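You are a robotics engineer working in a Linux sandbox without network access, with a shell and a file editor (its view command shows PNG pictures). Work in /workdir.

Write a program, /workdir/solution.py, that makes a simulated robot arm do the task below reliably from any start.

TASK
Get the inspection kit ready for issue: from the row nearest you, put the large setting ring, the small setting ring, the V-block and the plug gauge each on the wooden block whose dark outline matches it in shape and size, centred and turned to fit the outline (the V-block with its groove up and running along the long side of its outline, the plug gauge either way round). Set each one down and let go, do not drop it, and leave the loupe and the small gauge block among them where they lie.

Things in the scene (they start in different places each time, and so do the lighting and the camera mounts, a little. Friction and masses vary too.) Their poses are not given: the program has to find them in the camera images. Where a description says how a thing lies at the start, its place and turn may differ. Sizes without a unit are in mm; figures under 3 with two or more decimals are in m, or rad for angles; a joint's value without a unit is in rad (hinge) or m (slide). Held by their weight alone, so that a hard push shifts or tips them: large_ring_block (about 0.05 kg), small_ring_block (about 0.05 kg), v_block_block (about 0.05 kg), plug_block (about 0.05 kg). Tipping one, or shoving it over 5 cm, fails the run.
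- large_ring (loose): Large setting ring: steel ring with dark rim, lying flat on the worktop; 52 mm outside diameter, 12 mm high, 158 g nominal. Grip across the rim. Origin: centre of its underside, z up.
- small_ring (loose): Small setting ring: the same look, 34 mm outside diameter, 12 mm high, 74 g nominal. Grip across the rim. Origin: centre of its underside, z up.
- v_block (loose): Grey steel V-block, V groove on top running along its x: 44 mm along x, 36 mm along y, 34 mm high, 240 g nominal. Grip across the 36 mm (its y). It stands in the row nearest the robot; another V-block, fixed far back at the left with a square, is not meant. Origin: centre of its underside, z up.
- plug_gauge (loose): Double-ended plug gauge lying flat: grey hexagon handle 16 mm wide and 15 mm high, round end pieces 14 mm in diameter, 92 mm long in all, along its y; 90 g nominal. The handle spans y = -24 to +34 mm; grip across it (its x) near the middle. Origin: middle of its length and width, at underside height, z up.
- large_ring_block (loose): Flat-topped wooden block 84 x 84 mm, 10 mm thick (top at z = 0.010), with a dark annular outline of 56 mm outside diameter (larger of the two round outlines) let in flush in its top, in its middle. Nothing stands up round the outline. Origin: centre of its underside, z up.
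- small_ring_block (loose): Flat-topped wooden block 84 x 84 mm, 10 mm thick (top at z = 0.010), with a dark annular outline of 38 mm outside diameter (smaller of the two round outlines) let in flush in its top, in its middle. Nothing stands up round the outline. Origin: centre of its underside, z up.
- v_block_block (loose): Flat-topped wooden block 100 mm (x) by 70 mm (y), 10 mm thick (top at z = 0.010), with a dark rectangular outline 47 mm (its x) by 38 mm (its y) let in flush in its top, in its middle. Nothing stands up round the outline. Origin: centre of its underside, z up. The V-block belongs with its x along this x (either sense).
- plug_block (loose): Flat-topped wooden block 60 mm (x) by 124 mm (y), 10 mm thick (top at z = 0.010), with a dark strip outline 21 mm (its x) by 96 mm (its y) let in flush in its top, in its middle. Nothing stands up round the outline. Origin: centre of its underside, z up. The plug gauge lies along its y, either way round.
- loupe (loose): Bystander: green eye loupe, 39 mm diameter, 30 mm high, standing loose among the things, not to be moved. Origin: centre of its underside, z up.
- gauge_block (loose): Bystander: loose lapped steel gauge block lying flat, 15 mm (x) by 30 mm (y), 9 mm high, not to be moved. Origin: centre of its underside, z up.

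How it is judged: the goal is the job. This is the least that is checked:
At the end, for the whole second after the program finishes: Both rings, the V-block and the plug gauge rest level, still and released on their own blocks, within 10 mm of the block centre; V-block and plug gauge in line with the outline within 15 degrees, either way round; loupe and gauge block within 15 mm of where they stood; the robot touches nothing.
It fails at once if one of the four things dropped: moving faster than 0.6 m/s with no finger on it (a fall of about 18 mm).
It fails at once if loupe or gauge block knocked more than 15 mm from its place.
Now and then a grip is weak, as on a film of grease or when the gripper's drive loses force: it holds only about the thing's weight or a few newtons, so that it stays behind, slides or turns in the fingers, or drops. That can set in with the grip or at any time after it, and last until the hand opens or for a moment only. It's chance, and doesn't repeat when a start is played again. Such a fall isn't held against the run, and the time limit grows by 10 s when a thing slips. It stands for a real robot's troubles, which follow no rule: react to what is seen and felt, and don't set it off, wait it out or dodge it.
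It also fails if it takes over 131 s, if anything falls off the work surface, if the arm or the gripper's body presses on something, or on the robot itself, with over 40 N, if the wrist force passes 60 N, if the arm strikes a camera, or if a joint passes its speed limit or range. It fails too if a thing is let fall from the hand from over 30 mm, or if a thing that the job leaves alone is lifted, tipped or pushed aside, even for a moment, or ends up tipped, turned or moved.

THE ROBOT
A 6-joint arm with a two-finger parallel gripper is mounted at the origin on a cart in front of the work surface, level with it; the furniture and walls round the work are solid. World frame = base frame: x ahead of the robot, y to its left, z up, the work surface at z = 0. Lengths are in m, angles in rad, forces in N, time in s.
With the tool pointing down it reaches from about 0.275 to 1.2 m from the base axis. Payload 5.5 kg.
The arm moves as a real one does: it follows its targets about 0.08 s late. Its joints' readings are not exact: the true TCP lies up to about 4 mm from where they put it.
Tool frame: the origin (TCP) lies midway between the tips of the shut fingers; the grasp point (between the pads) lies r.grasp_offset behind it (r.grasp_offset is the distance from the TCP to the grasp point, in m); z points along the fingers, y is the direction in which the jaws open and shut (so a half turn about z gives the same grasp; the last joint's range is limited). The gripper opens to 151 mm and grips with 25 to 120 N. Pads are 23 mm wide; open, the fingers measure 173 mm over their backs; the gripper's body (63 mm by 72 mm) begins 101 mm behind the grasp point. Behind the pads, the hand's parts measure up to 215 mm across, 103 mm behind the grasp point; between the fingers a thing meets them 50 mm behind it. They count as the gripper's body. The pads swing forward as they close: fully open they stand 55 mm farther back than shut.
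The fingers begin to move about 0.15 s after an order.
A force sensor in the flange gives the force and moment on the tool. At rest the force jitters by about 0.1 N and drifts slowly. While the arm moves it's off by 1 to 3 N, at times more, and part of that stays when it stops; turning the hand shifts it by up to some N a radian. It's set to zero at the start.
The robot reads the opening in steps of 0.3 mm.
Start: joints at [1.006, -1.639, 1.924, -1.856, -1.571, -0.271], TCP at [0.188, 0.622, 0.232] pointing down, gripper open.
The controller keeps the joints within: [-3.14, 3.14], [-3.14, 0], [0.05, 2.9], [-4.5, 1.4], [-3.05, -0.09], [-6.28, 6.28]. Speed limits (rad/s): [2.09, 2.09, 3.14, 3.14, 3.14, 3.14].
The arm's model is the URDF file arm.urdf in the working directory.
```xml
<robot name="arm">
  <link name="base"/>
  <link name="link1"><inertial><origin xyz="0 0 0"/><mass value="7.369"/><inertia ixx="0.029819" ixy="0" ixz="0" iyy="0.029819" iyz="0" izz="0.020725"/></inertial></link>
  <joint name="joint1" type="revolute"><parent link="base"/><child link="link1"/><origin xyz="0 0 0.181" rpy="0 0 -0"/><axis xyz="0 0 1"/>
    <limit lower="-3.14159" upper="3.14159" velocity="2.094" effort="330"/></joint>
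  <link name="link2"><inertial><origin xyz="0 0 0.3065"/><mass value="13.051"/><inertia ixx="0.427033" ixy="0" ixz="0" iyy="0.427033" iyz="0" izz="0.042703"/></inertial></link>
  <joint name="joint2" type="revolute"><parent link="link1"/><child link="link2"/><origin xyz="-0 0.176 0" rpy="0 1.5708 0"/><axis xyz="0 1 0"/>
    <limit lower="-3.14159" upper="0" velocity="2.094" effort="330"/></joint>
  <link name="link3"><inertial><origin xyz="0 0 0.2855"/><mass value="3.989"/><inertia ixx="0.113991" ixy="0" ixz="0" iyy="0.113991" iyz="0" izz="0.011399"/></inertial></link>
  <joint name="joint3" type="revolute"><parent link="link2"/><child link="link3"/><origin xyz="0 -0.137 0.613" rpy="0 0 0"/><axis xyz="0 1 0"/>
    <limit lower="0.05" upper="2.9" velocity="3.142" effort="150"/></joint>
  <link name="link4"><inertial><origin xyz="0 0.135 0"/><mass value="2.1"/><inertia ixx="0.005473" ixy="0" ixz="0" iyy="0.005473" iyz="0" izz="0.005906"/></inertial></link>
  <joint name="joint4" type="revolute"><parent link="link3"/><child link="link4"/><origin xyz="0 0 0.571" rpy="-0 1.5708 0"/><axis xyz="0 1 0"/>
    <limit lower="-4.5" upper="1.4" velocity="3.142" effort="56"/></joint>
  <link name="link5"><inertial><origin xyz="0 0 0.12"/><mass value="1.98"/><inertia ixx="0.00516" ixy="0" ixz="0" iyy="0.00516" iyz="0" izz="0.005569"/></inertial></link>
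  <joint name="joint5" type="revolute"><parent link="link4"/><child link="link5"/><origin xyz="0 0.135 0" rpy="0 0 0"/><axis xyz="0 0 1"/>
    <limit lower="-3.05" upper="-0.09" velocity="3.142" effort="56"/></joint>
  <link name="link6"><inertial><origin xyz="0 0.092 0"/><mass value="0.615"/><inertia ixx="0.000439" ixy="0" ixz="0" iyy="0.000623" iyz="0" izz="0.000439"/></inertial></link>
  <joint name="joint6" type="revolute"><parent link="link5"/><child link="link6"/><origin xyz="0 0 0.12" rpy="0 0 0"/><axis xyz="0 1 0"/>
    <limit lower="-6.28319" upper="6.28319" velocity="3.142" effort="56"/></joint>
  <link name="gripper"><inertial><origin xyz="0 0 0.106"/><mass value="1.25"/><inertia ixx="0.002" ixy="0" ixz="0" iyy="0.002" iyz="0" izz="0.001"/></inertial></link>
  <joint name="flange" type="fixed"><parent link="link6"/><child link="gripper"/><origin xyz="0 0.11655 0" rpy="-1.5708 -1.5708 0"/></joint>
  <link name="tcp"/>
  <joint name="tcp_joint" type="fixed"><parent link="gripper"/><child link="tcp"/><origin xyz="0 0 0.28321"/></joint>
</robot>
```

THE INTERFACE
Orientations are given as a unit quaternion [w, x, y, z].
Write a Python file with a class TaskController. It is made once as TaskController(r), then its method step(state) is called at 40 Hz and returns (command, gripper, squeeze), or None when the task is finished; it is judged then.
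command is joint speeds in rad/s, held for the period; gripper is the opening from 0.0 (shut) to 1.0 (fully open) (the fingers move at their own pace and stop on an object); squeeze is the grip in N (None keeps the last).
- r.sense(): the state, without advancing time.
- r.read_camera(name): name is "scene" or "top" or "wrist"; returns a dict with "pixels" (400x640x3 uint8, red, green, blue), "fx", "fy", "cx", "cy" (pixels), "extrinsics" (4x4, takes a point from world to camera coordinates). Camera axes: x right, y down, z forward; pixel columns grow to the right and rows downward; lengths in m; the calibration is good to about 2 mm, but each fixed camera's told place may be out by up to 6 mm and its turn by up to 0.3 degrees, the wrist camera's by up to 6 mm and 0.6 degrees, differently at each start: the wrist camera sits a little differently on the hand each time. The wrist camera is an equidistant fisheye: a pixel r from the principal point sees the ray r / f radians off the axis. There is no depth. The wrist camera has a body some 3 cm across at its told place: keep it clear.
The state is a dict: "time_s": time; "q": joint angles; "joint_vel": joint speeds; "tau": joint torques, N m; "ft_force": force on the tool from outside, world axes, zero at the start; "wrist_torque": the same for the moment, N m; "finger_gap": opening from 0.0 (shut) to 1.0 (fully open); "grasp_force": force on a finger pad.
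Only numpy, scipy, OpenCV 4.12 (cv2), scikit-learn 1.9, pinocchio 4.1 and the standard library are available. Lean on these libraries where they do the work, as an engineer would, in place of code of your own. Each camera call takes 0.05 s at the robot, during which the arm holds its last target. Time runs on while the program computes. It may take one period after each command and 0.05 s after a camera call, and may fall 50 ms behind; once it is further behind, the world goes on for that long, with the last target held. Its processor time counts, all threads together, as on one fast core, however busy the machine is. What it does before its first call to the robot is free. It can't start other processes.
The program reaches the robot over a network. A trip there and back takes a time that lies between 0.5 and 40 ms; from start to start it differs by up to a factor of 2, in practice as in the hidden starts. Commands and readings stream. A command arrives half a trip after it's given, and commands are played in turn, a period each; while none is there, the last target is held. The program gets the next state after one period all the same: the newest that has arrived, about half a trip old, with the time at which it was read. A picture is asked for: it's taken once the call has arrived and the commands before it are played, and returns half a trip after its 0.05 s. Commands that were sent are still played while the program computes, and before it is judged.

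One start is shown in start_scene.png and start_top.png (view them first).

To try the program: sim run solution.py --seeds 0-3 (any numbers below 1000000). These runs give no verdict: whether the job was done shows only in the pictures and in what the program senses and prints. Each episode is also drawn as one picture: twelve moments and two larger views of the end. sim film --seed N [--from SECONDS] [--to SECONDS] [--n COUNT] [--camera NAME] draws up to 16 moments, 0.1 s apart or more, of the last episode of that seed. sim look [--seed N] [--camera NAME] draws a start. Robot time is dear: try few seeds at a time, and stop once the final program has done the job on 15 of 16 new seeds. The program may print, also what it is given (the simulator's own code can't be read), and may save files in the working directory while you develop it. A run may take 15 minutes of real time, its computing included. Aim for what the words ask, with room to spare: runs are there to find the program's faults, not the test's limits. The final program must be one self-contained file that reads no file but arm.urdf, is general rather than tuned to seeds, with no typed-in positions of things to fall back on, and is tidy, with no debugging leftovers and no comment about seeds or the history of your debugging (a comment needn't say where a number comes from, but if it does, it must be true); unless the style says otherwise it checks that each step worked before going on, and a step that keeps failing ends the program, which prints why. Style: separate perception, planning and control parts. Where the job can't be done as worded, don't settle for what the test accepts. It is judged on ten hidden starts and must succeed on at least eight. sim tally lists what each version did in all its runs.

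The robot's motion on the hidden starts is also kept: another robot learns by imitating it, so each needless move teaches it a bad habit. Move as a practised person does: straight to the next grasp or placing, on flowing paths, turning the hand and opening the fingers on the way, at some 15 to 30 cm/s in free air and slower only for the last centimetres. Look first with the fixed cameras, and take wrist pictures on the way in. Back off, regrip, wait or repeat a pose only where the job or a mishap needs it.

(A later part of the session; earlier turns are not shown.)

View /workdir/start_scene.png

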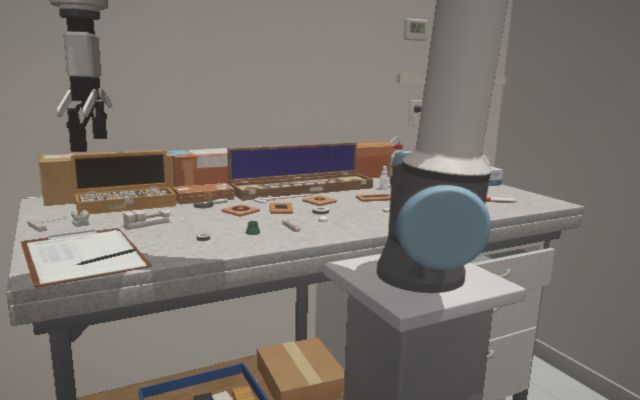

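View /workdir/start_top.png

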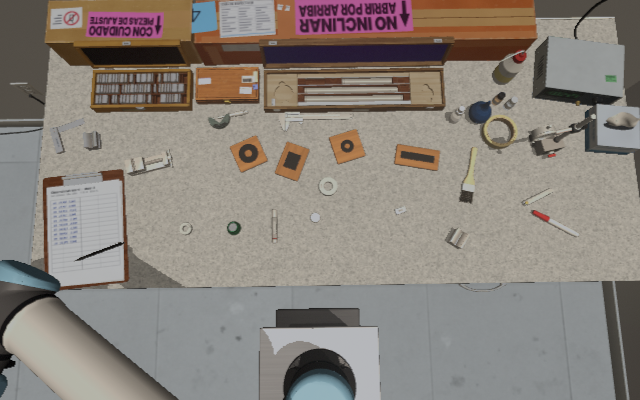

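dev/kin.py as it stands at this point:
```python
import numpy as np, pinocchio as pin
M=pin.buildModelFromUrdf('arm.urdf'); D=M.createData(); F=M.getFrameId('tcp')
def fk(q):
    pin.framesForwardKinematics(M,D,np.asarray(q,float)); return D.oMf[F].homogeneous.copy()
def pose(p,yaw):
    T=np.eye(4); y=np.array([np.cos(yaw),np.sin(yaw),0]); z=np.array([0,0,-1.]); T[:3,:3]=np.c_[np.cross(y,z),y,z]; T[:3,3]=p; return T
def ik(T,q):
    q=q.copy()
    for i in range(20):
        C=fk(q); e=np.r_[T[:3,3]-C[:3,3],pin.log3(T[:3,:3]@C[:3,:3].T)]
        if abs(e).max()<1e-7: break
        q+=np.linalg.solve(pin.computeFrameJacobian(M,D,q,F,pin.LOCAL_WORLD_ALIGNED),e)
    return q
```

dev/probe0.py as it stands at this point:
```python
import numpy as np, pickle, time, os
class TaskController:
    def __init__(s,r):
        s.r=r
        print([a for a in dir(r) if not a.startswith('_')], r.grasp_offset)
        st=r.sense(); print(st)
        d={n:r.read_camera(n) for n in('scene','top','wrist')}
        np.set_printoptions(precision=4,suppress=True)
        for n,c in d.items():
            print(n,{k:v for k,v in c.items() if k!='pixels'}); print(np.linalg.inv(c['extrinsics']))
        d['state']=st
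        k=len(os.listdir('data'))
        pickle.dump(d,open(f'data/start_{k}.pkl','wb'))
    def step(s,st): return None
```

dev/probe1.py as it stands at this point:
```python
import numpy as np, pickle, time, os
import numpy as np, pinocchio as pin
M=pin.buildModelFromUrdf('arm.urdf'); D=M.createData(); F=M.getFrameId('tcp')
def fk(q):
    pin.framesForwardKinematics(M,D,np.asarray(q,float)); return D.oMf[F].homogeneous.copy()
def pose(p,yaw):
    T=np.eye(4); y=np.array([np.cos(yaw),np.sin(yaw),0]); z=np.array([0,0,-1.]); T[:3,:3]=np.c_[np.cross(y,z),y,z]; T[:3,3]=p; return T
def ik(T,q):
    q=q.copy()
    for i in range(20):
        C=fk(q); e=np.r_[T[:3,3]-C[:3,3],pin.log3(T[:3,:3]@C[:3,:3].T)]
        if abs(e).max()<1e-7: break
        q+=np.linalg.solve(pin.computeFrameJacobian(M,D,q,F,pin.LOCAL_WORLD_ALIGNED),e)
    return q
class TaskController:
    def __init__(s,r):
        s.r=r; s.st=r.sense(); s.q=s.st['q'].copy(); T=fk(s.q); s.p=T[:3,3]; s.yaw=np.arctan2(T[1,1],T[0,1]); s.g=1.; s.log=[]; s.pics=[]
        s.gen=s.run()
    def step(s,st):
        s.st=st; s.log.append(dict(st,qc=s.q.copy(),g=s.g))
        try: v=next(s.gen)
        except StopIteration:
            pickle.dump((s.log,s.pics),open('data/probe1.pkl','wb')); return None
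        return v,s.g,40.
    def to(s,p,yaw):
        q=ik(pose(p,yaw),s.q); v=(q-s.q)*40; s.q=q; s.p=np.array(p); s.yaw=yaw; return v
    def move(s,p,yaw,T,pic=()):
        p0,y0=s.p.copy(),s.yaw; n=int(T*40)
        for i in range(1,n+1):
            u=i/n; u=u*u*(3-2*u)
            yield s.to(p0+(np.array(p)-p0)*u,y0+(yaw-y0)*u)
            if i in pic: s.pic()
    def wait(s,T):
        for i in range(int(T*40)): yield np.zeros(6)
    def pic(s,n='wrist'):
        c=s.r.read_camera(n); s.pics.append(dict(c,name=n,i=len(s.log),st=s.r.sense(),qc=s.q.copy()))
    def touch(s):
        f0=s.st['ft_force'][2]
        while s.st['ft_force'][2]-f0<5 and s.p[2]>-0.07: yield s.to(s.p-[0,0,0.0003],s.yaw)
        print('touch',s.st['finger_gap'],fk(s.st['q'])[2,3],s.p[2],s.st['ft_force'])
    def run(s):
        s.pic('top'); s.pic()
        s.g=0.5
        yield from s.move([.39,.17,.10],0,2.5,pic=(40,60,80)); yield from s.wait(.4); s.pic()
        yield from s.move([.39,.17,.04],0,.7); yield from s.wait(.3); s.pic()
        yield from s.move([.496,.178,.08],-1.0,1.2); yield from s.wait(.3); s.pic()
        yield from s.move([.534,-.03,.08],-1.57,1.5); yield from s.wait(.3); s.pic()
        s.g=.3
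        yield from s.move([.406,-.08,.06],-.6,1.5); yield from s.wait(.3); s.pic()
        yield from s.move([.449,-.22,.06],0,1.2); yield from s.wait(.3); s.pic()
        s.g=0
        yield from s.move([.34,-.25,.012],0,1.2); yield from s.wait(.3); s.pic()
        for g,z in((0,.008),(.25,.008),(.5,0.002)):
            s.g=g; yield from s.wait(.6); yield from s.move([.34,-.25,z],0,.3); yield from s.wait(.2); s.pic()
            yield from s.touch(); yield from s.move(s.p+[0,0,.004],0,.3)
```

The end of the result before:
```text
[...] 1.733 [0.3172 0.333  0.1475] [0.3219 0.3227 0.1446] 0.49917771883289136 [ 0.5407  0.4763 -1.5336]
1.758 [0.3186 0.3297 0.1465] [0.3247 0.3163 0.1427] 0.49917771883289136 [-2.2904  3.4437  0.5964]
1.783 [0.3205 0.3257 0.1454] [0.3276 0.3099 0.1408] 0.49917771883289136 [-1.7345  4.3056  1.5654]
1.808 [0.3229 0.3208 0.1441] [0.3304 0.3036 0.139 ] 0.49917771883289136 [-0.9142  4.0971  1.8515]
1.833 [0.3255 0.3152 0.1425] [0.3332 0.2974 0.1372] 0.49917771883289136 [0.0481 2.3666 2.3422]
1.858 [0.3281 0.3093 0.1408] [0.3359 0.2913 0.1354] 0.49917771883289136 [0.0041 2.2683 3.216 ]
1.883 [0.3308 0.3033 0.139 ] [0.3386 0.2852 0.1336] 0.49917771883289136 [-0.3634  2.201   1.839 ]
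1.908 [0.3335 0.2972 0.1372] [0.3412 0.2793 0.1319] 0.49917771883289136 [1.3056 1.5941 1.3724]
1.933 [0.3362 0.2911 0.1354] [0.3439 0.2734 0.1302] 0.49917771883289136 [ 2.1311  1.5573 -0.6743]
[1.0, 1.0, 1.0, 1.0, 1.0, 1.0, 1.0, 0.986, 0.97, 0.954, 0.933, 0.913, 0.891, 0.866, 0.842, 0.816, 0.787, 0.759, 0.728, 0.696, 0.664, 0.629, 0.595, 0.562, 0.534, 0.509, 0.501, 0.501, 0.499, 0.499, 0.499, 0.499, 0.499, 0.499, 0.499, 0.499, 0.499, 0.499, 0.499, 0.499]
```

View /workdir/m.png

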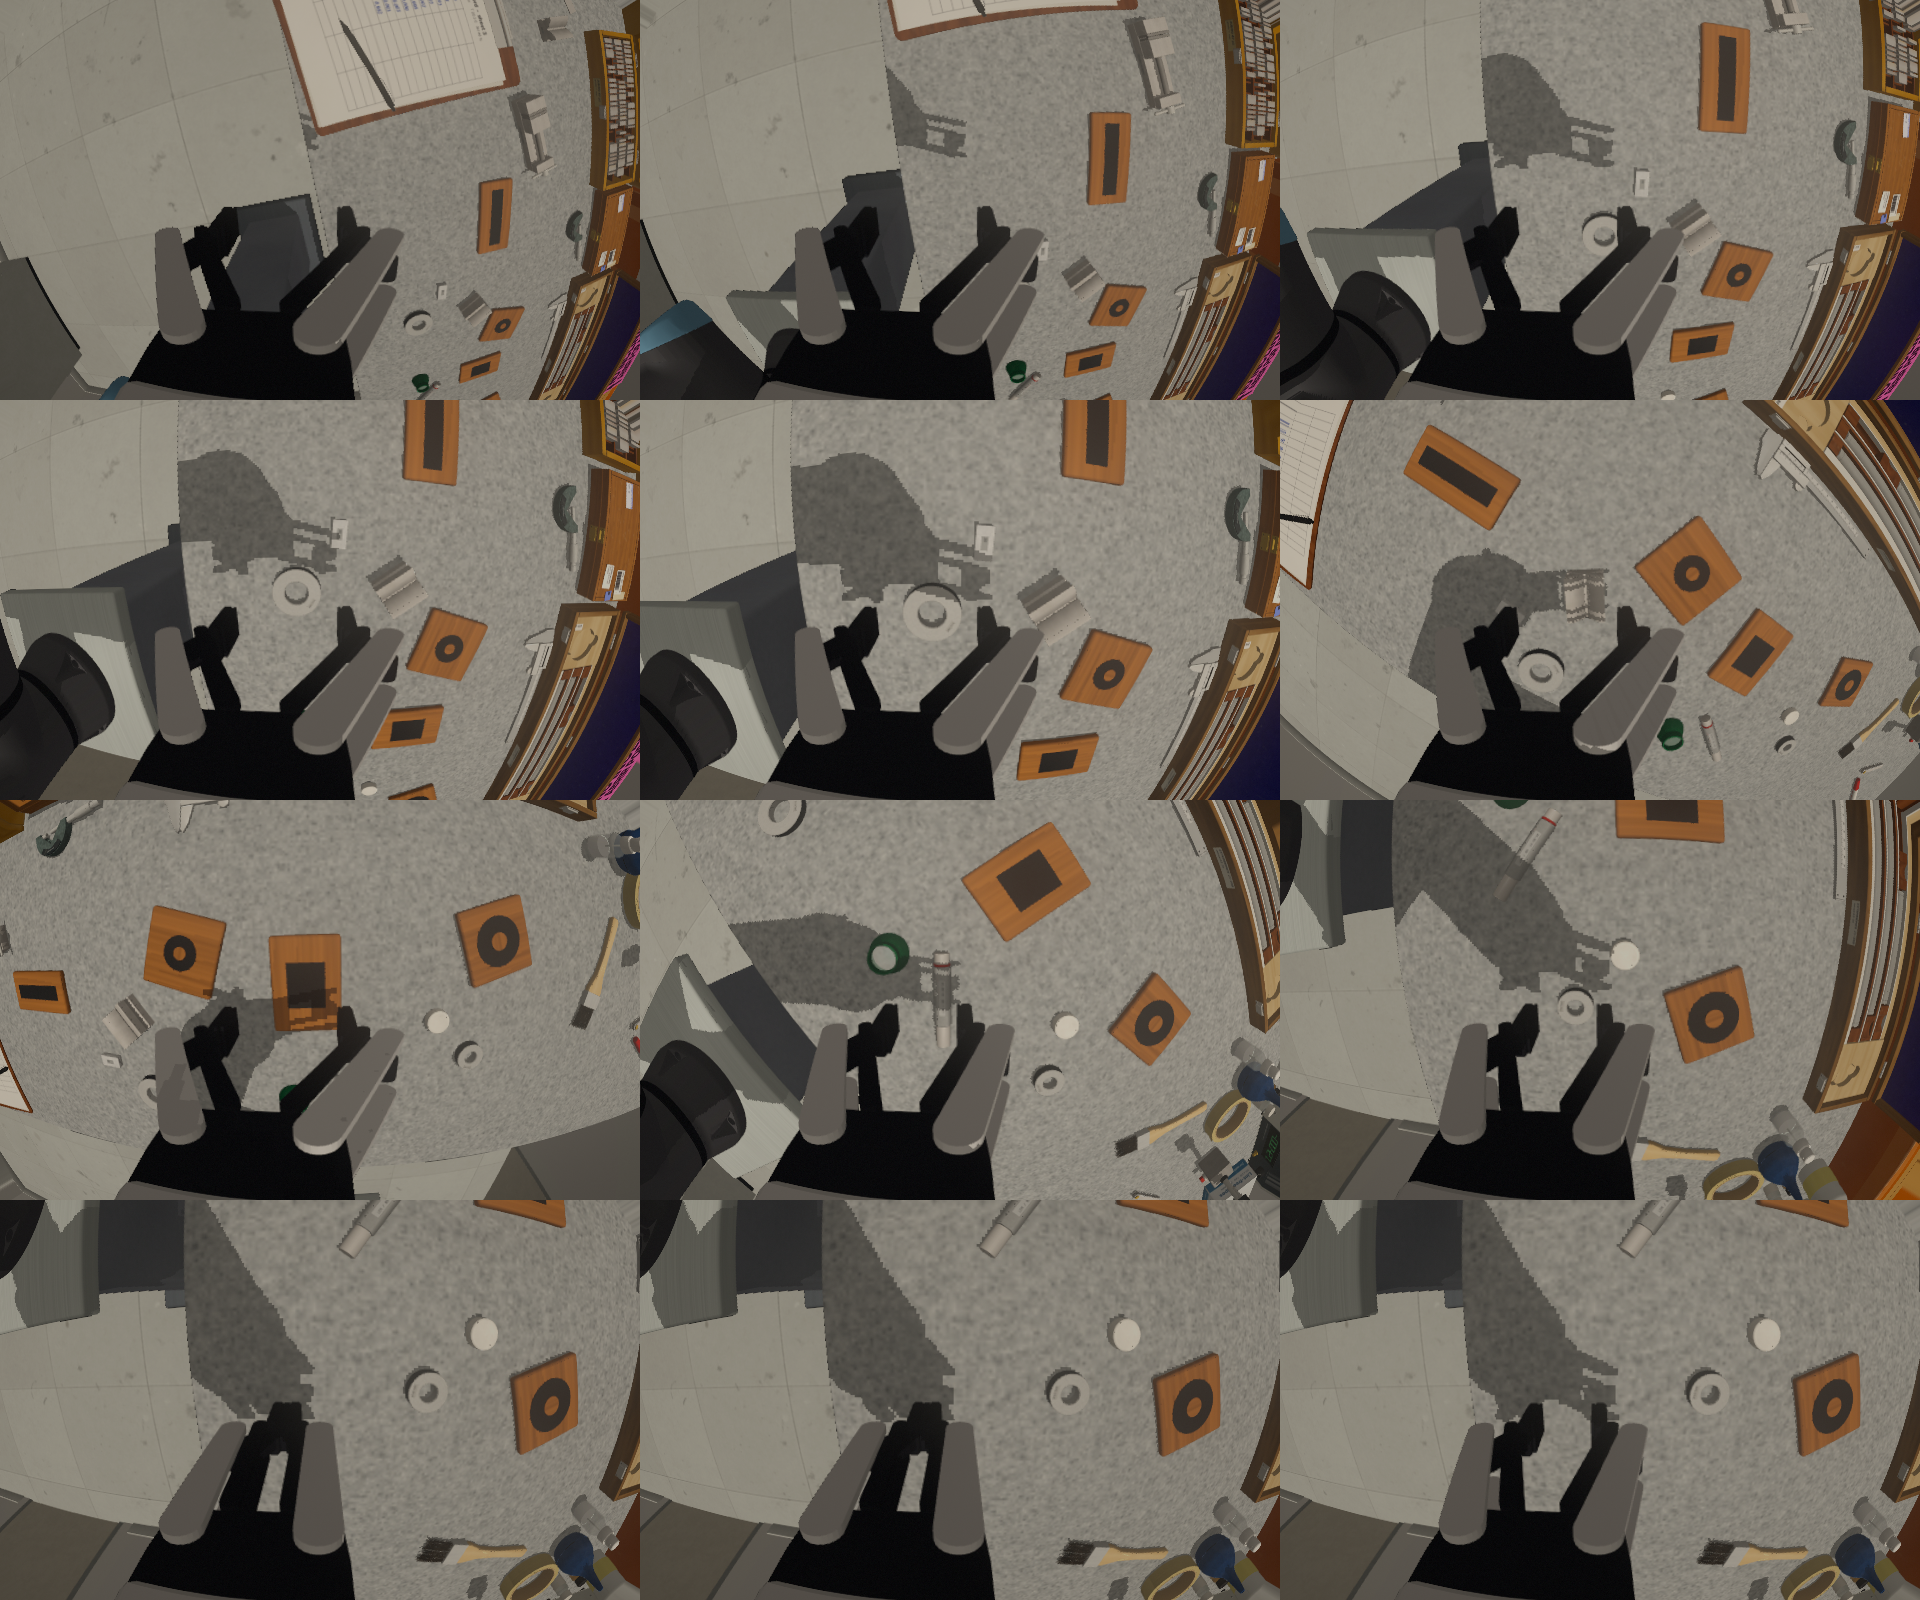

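```bash
cd /workdir; sed -i '/print/d' dev/probe0.py; python3 - <<'E'
s=open('dev/probe0.py').read()
s=s.replace("        for n,c in d.items():\n","").replace("        d={n:","        st=r.sense()\n        d={n:").replace("k=len(os.listdir('data'))","k=int(d['top']['fx']*1e4)")
open('dev/probe0.py','w').write(s)
E
sim run dev/probe0.py --seeds 2-21 | tail -3; ls data
python3 - <<'E'
import sys; sys.path.insert(0,'dev')
from kin import *; import pickle,cv2,glob
np.set_printoptions(precision=4,suppress=True,linewidth=160)
for f in sorted(glob.glob('data/start*')):
    d=pickle.load(open(f,'rb')); w=d['wrist']; X=np.linalg.inv(fk(d['state']['q']))@np.linalg.inv(w['extrinsics'])
    print(X[:3,3],pin.log3(X[:3,:3]),np.array([w[k] for k in('fx','fy','cx','cy')]),np.linalg.inv(d['top']['extrinsics'])[:3,3],round(d['top']['fx'],1))
log,pics=pickle.load(open('data/probe1.pkl','rb'))
w=[p['pixels'][...,::-1] for p in pics if p['name']=='wrist']
c=[(5,290,212),(5,410,210),(6,300,195),(8,300,200),(9,295,210),(12,290,220),(4,390,190),(9,250,60),(5,345,235)]
im=[cv2.resize(w[i][v-60:v+60,u-60:u+60],None,fx=5,fy=5,interpolation=cv2.INTER_CUBIC) for i,u,v in c]
im=np.vstack([np.hstack(im[i:i+3]) for i in range(0,9,3)])
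cv2.imwrite('m.png',np.clip((im/255.)**.8*330,0,255))
E
```

View /workdir/m.png

```text
seed 21: ran (1.46 s)
  peaks (forces smoothed over 0.04 s; joint_speed as a share of its limit): {'wrist_N': 0.03, 'joint_speed': 0.0}
20 run
probe1.pkl
start_0.pkl
start_4889083.pkl
[ 0.0898  0.0198 -0.2235] [-0.2692 -0.2675  1.5554] [309.7069 309.7069 319.3575 198.0175] [0.2727 0.0004 1.3274] 488.9
[ 0.0898  0.0198 -0.2235] [-0.2692 -0.2675  1.5554] [309.7069 309.7069 319.3575 198.0175] [ 0.2719 -0.012   1.3616] 488.9
[ WARN:0@1.886] global loadsave.cpp:1063 imwrite_ Unsupported depth image for selected encoder is fallbacked to CV_8U.
```

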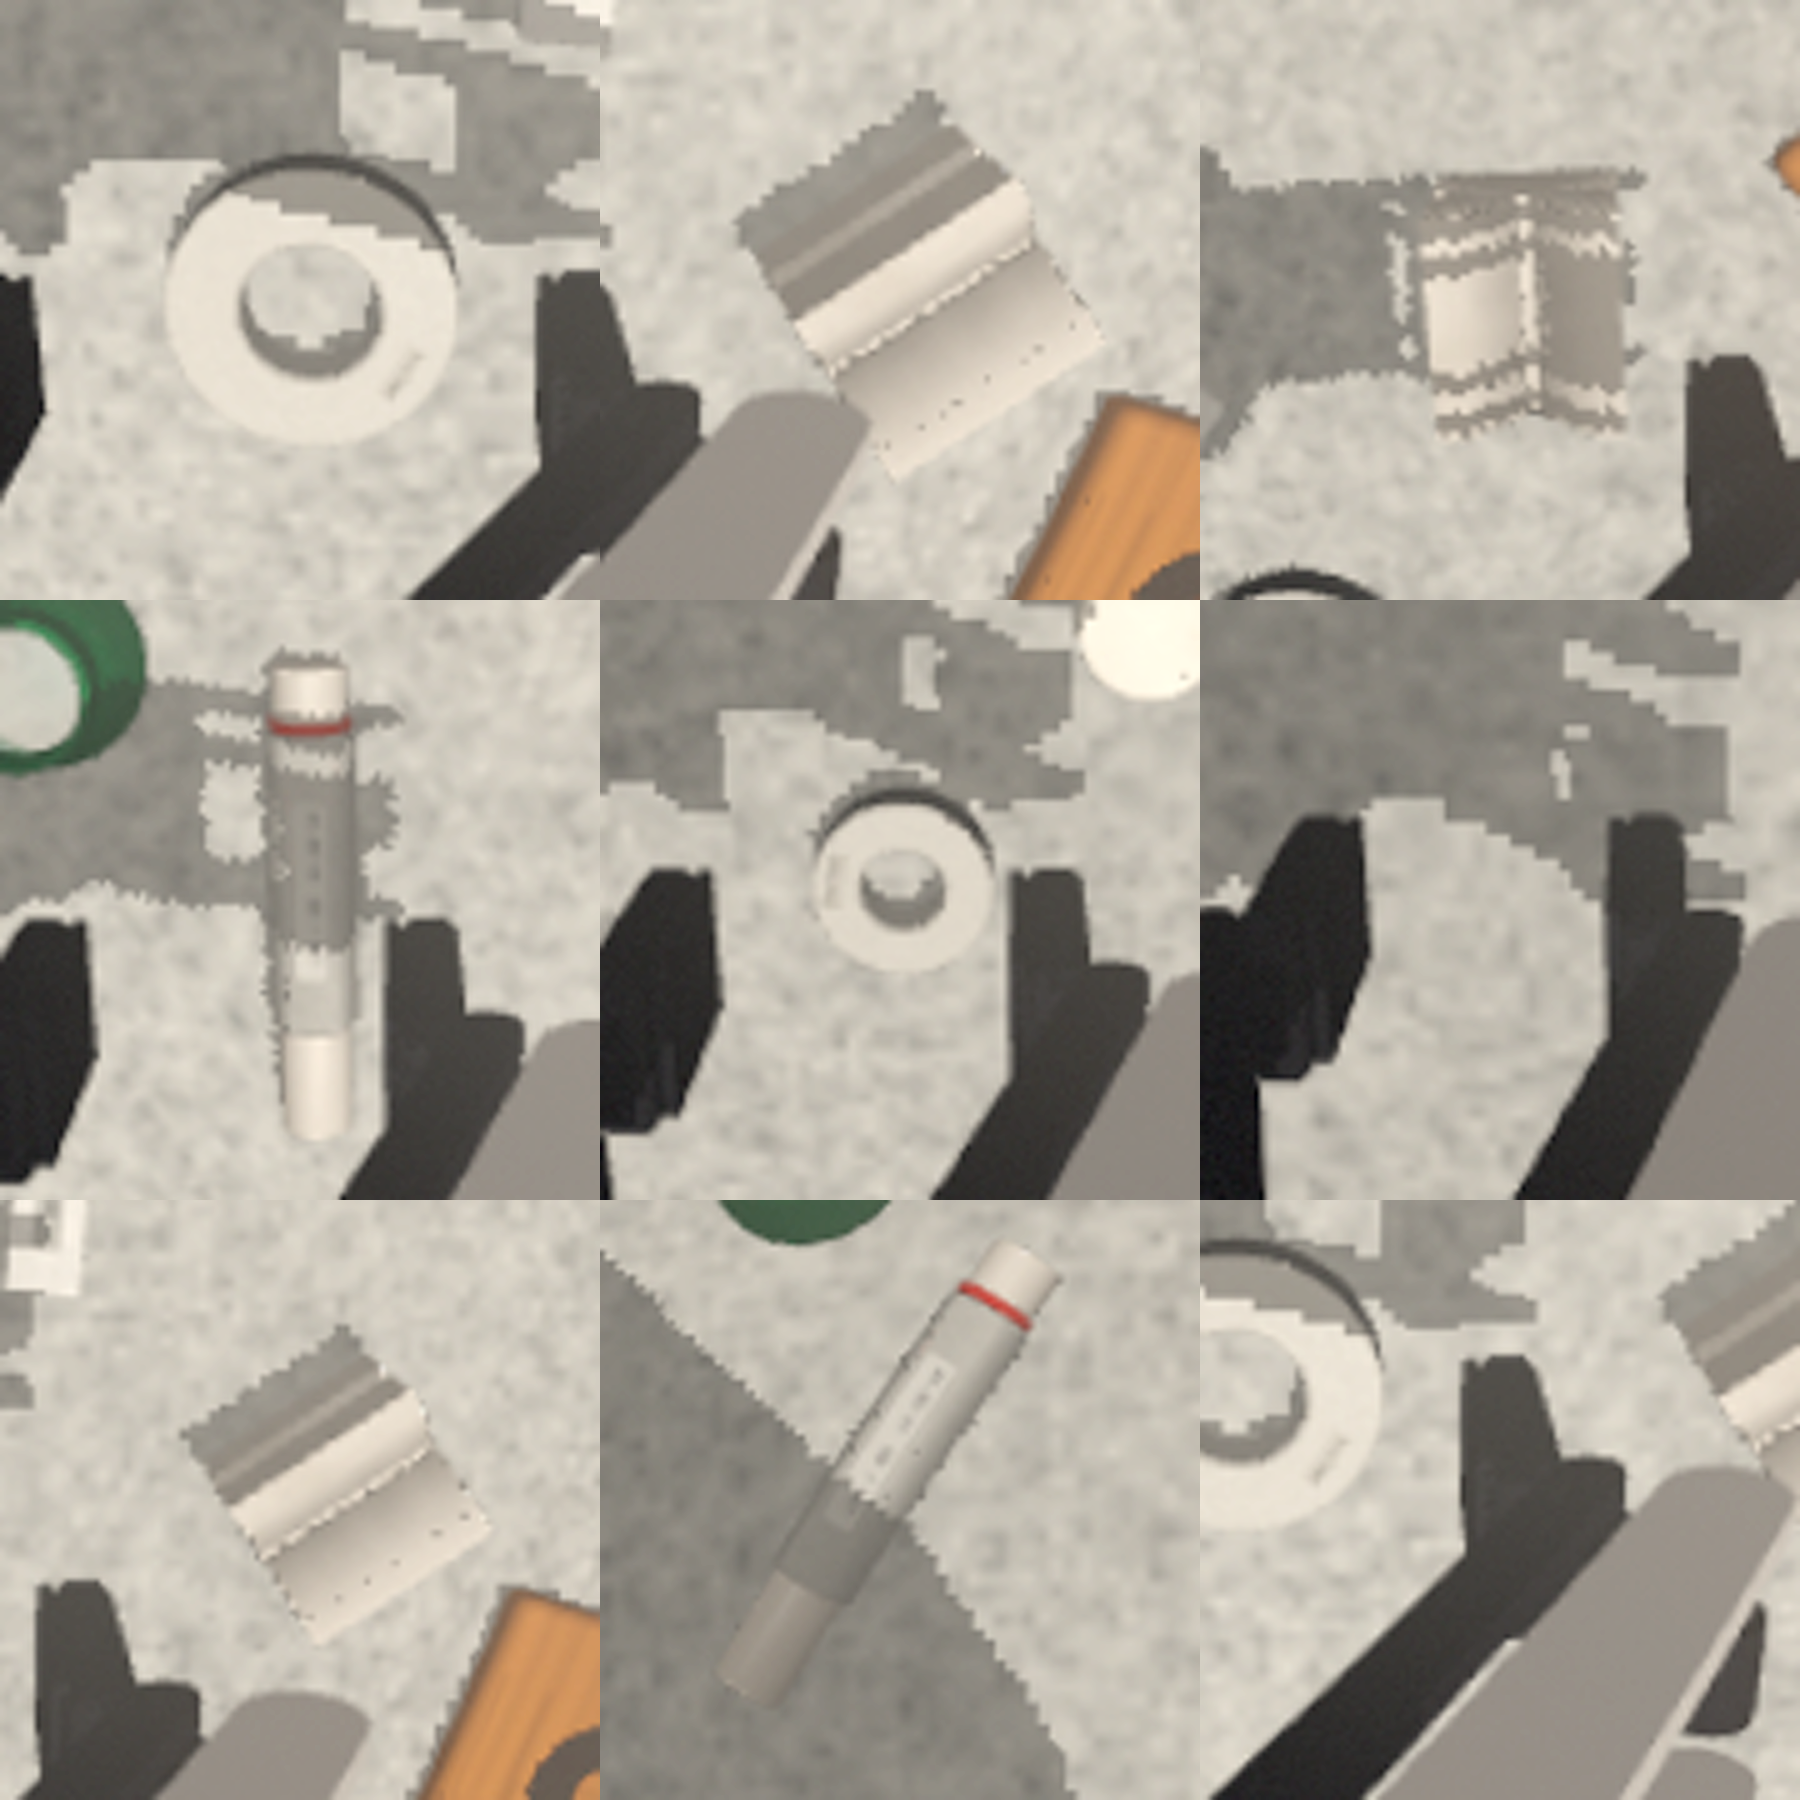

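```bash
cd /workdir; rm data/start_4889083.pkl; mv data/start_0.pkl data/start_01.pkl; sed -i "s/k=int(d\['top'\]\['fx'\]\*1e4)/k=int(d['top']['pixels'].sum())/" dev/probe0.py; sim run dev/probe0.py --seeds 2-17 | tail -1; ls data
python3 - <<'E'
import sys; sys.path.insert(0,'dev')
from kin import *; import pickle,cv2,glob
def chroma(p,k=1500):
    l=np.log(p.astype(np.float32)+4); c=np.dstack([l[...,0]-l[...,1],l[...,2]-l[...,1]]); c-=np.median(c.reshape(-1,2),0)
    return np.clip(np.dstack([c[...,1],-c.sum(2)/2,c[...,0]])*k+128,0,255).astype(np.uint8)
rows=[]
for f in sorted(glob.glob('data/start*'))[:8]:
    p=pickle.load(open(f,'rb'))['top']['pixels'][150:270,160:490]
    rows.append(cv2.resize(np.hstack([p[...,::-1],chroma(p)]),None,fx=3,fy=3,interpolation=cv2.INTER_NEAREST))
cv2.imwrite('m.png',np.vstack(rows[:6]))
log,pics=pickle.load(open('data/probe1.pkl','rb'))
w=[p['pixels'] for p in pics if p['name']=='wrist']
cv2.imwrite('m2.png',np.vstack([np.hstack([chroma(w[i]) for i in r]) for r in((5,6),(8,9))]))
E
```

View /workdir/m.png

View /workdir/m2.png

```text
16 run
probe1.pkl
start_01.pkl
start_101242729.pkl
start_101769187.pkl
start_102257843.pkl
start_102268309.pkl
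start_102536367.pkl
start_102569117.pkl
start_102737208.pkl
start_103701291.pkl
start_104113635.pkl
start_104366562.pkl
start_107227358.pkl
start_107569224.pkl
start_91644499.pkl
start_92400391.pkl
start_92788708.pkl
start_98993349.pkl
```

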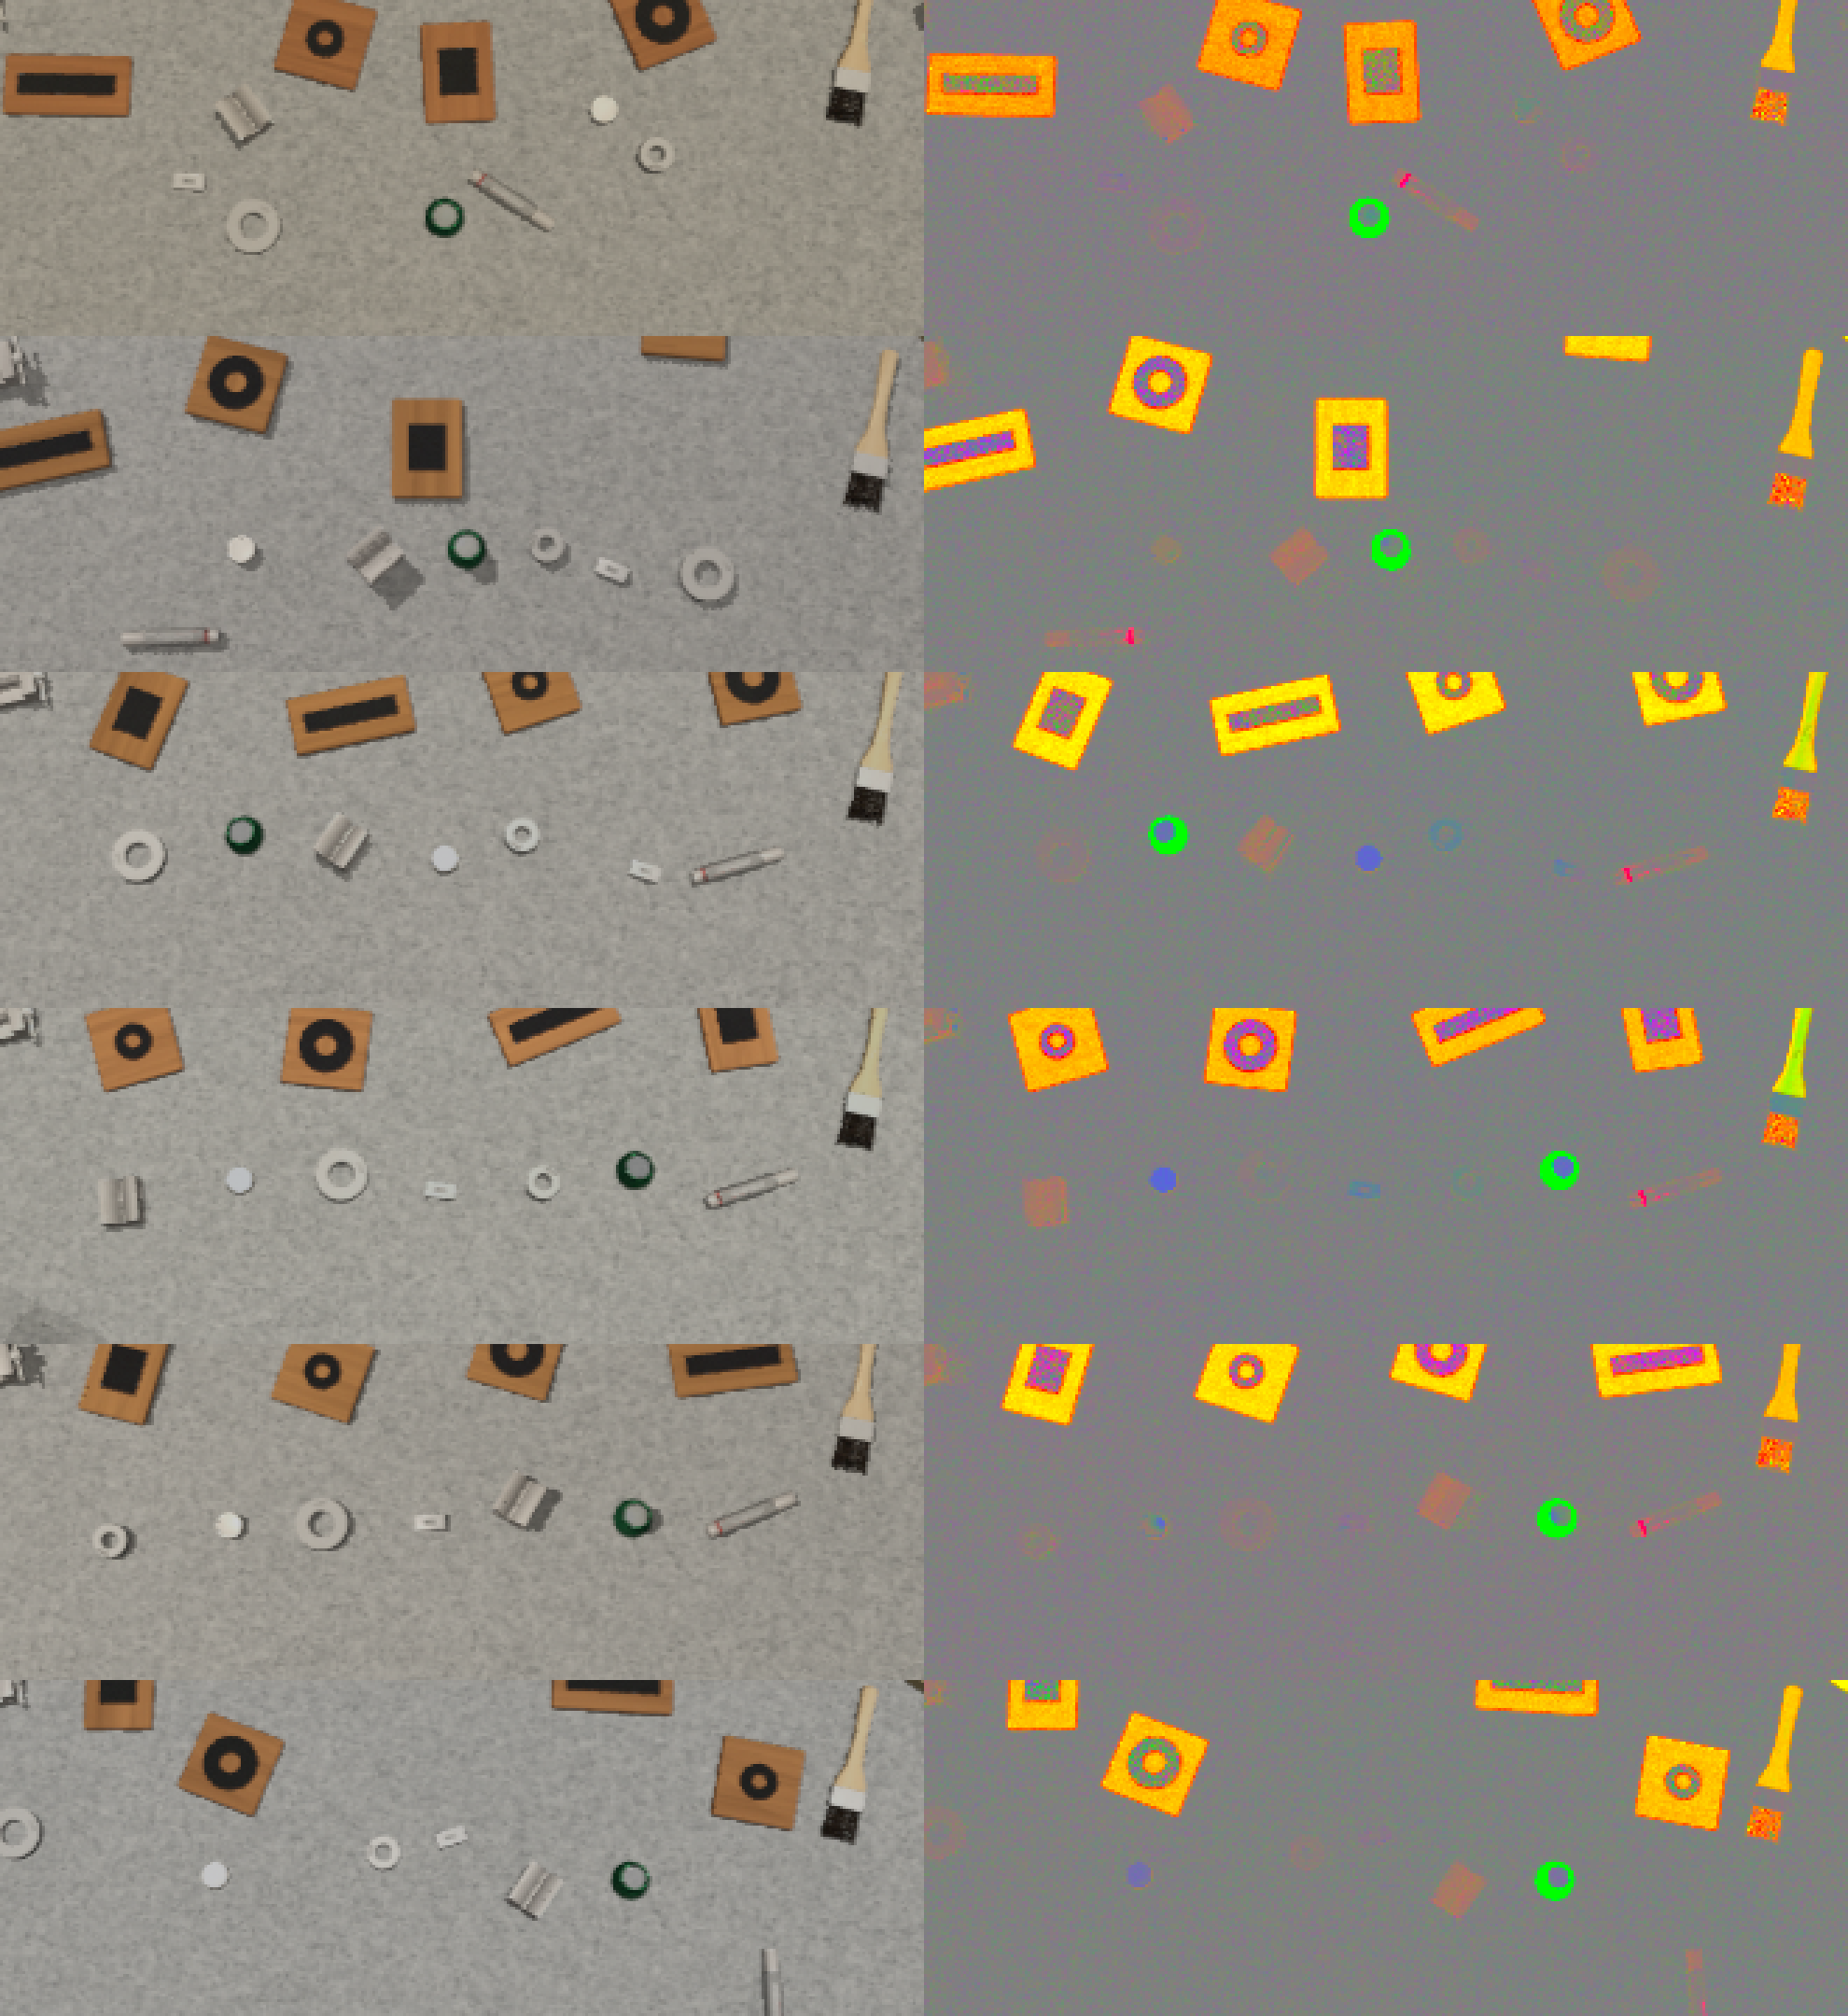

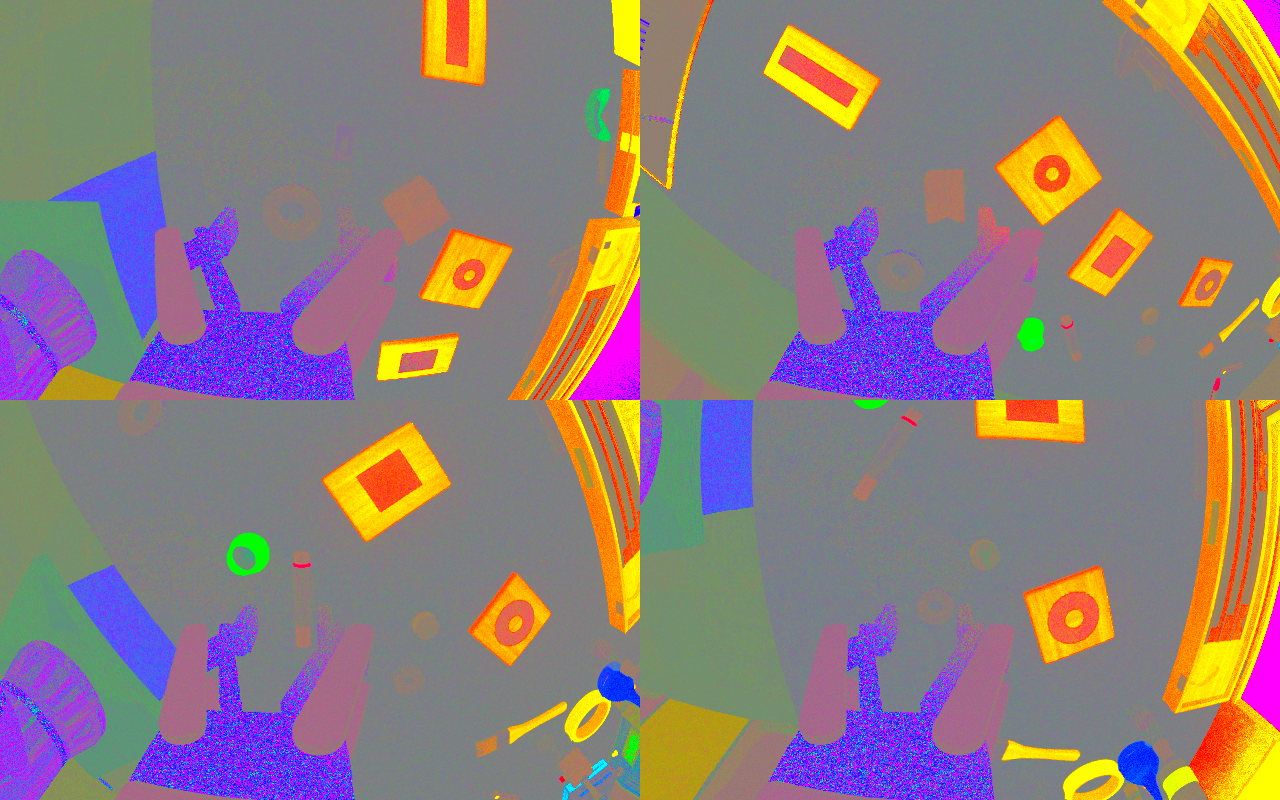

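```bash
cd /workdir; python3 - <<'E'
import sys; sys.path.insert(0,'dev')
from kin import *; import pickle,cv2,glob
log,pics=pickle.load(open('data/probe1.pkl','rb'))
w=[p for p in pics if p['name']=='wrist']
def proj(c,P):
    p=P@c['extrinsics'][:3,:3].T+c['extrinsics'][:3,3]; r=np.hypot(p[...,0],p[...,1]); k=np.arctan2(r,p[...,2])/r*c['fx']
    return (p[...,0]*k+c['cx']).astype('f4'),(p[...,1]*k+c['cy']).astype('f4')
def rect(i,x,y,z,a=0):
    g=(np.arange(600)-300)*0.0002; U,V=np.meshgrid(g,-g)
    P=np.dstack([x+U*np.cos(a)-V*np.sin(a),y+U*np.sin(a)+V*np.cos(a),U*0+z])
    im=cv2.remap(w[i]['pixels'][...,::-1].copy(),*proj(w[i],P),cv2.INTER_CUBIC); im=np.clip(im*1.4,0,255).astype('u1')
    for k in range(0,600,50):
        for j in range(0,600,50): cv2.circle(im,(k,j),1,(255,0,0),-1)
    print(np.linalg.inv(w[i]['extrinsics'])[:3,3]-[x,y,z])
    return im
ims=[rect(5,.39,.17,.012),rect(9,.449,-.22,.012),rect(5,.496,.178,.034,.57),rect(6,.496,.178,.034,.57),rect(9,.406,-.08,.008,-.6),rect(7,.586,-.234,.01)]
cv2.imwrite('m.png',np.vstack([np.hstack(ims[:3]),np.hstack(ims[3:])]))
E
```

View /workdir/m.png

```text
[0.01979286 0.08983817 0.25146834]
[0.01979813 0.08982572 0.27147725]
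[-0.08620714  0.08183817  0.22946834]
[0.08629914 0.03188366 0.26948095]
[ 0.06279813 -0.05017428  0.27547725]
[0.03785634 0.18425779 0.29348139]
```

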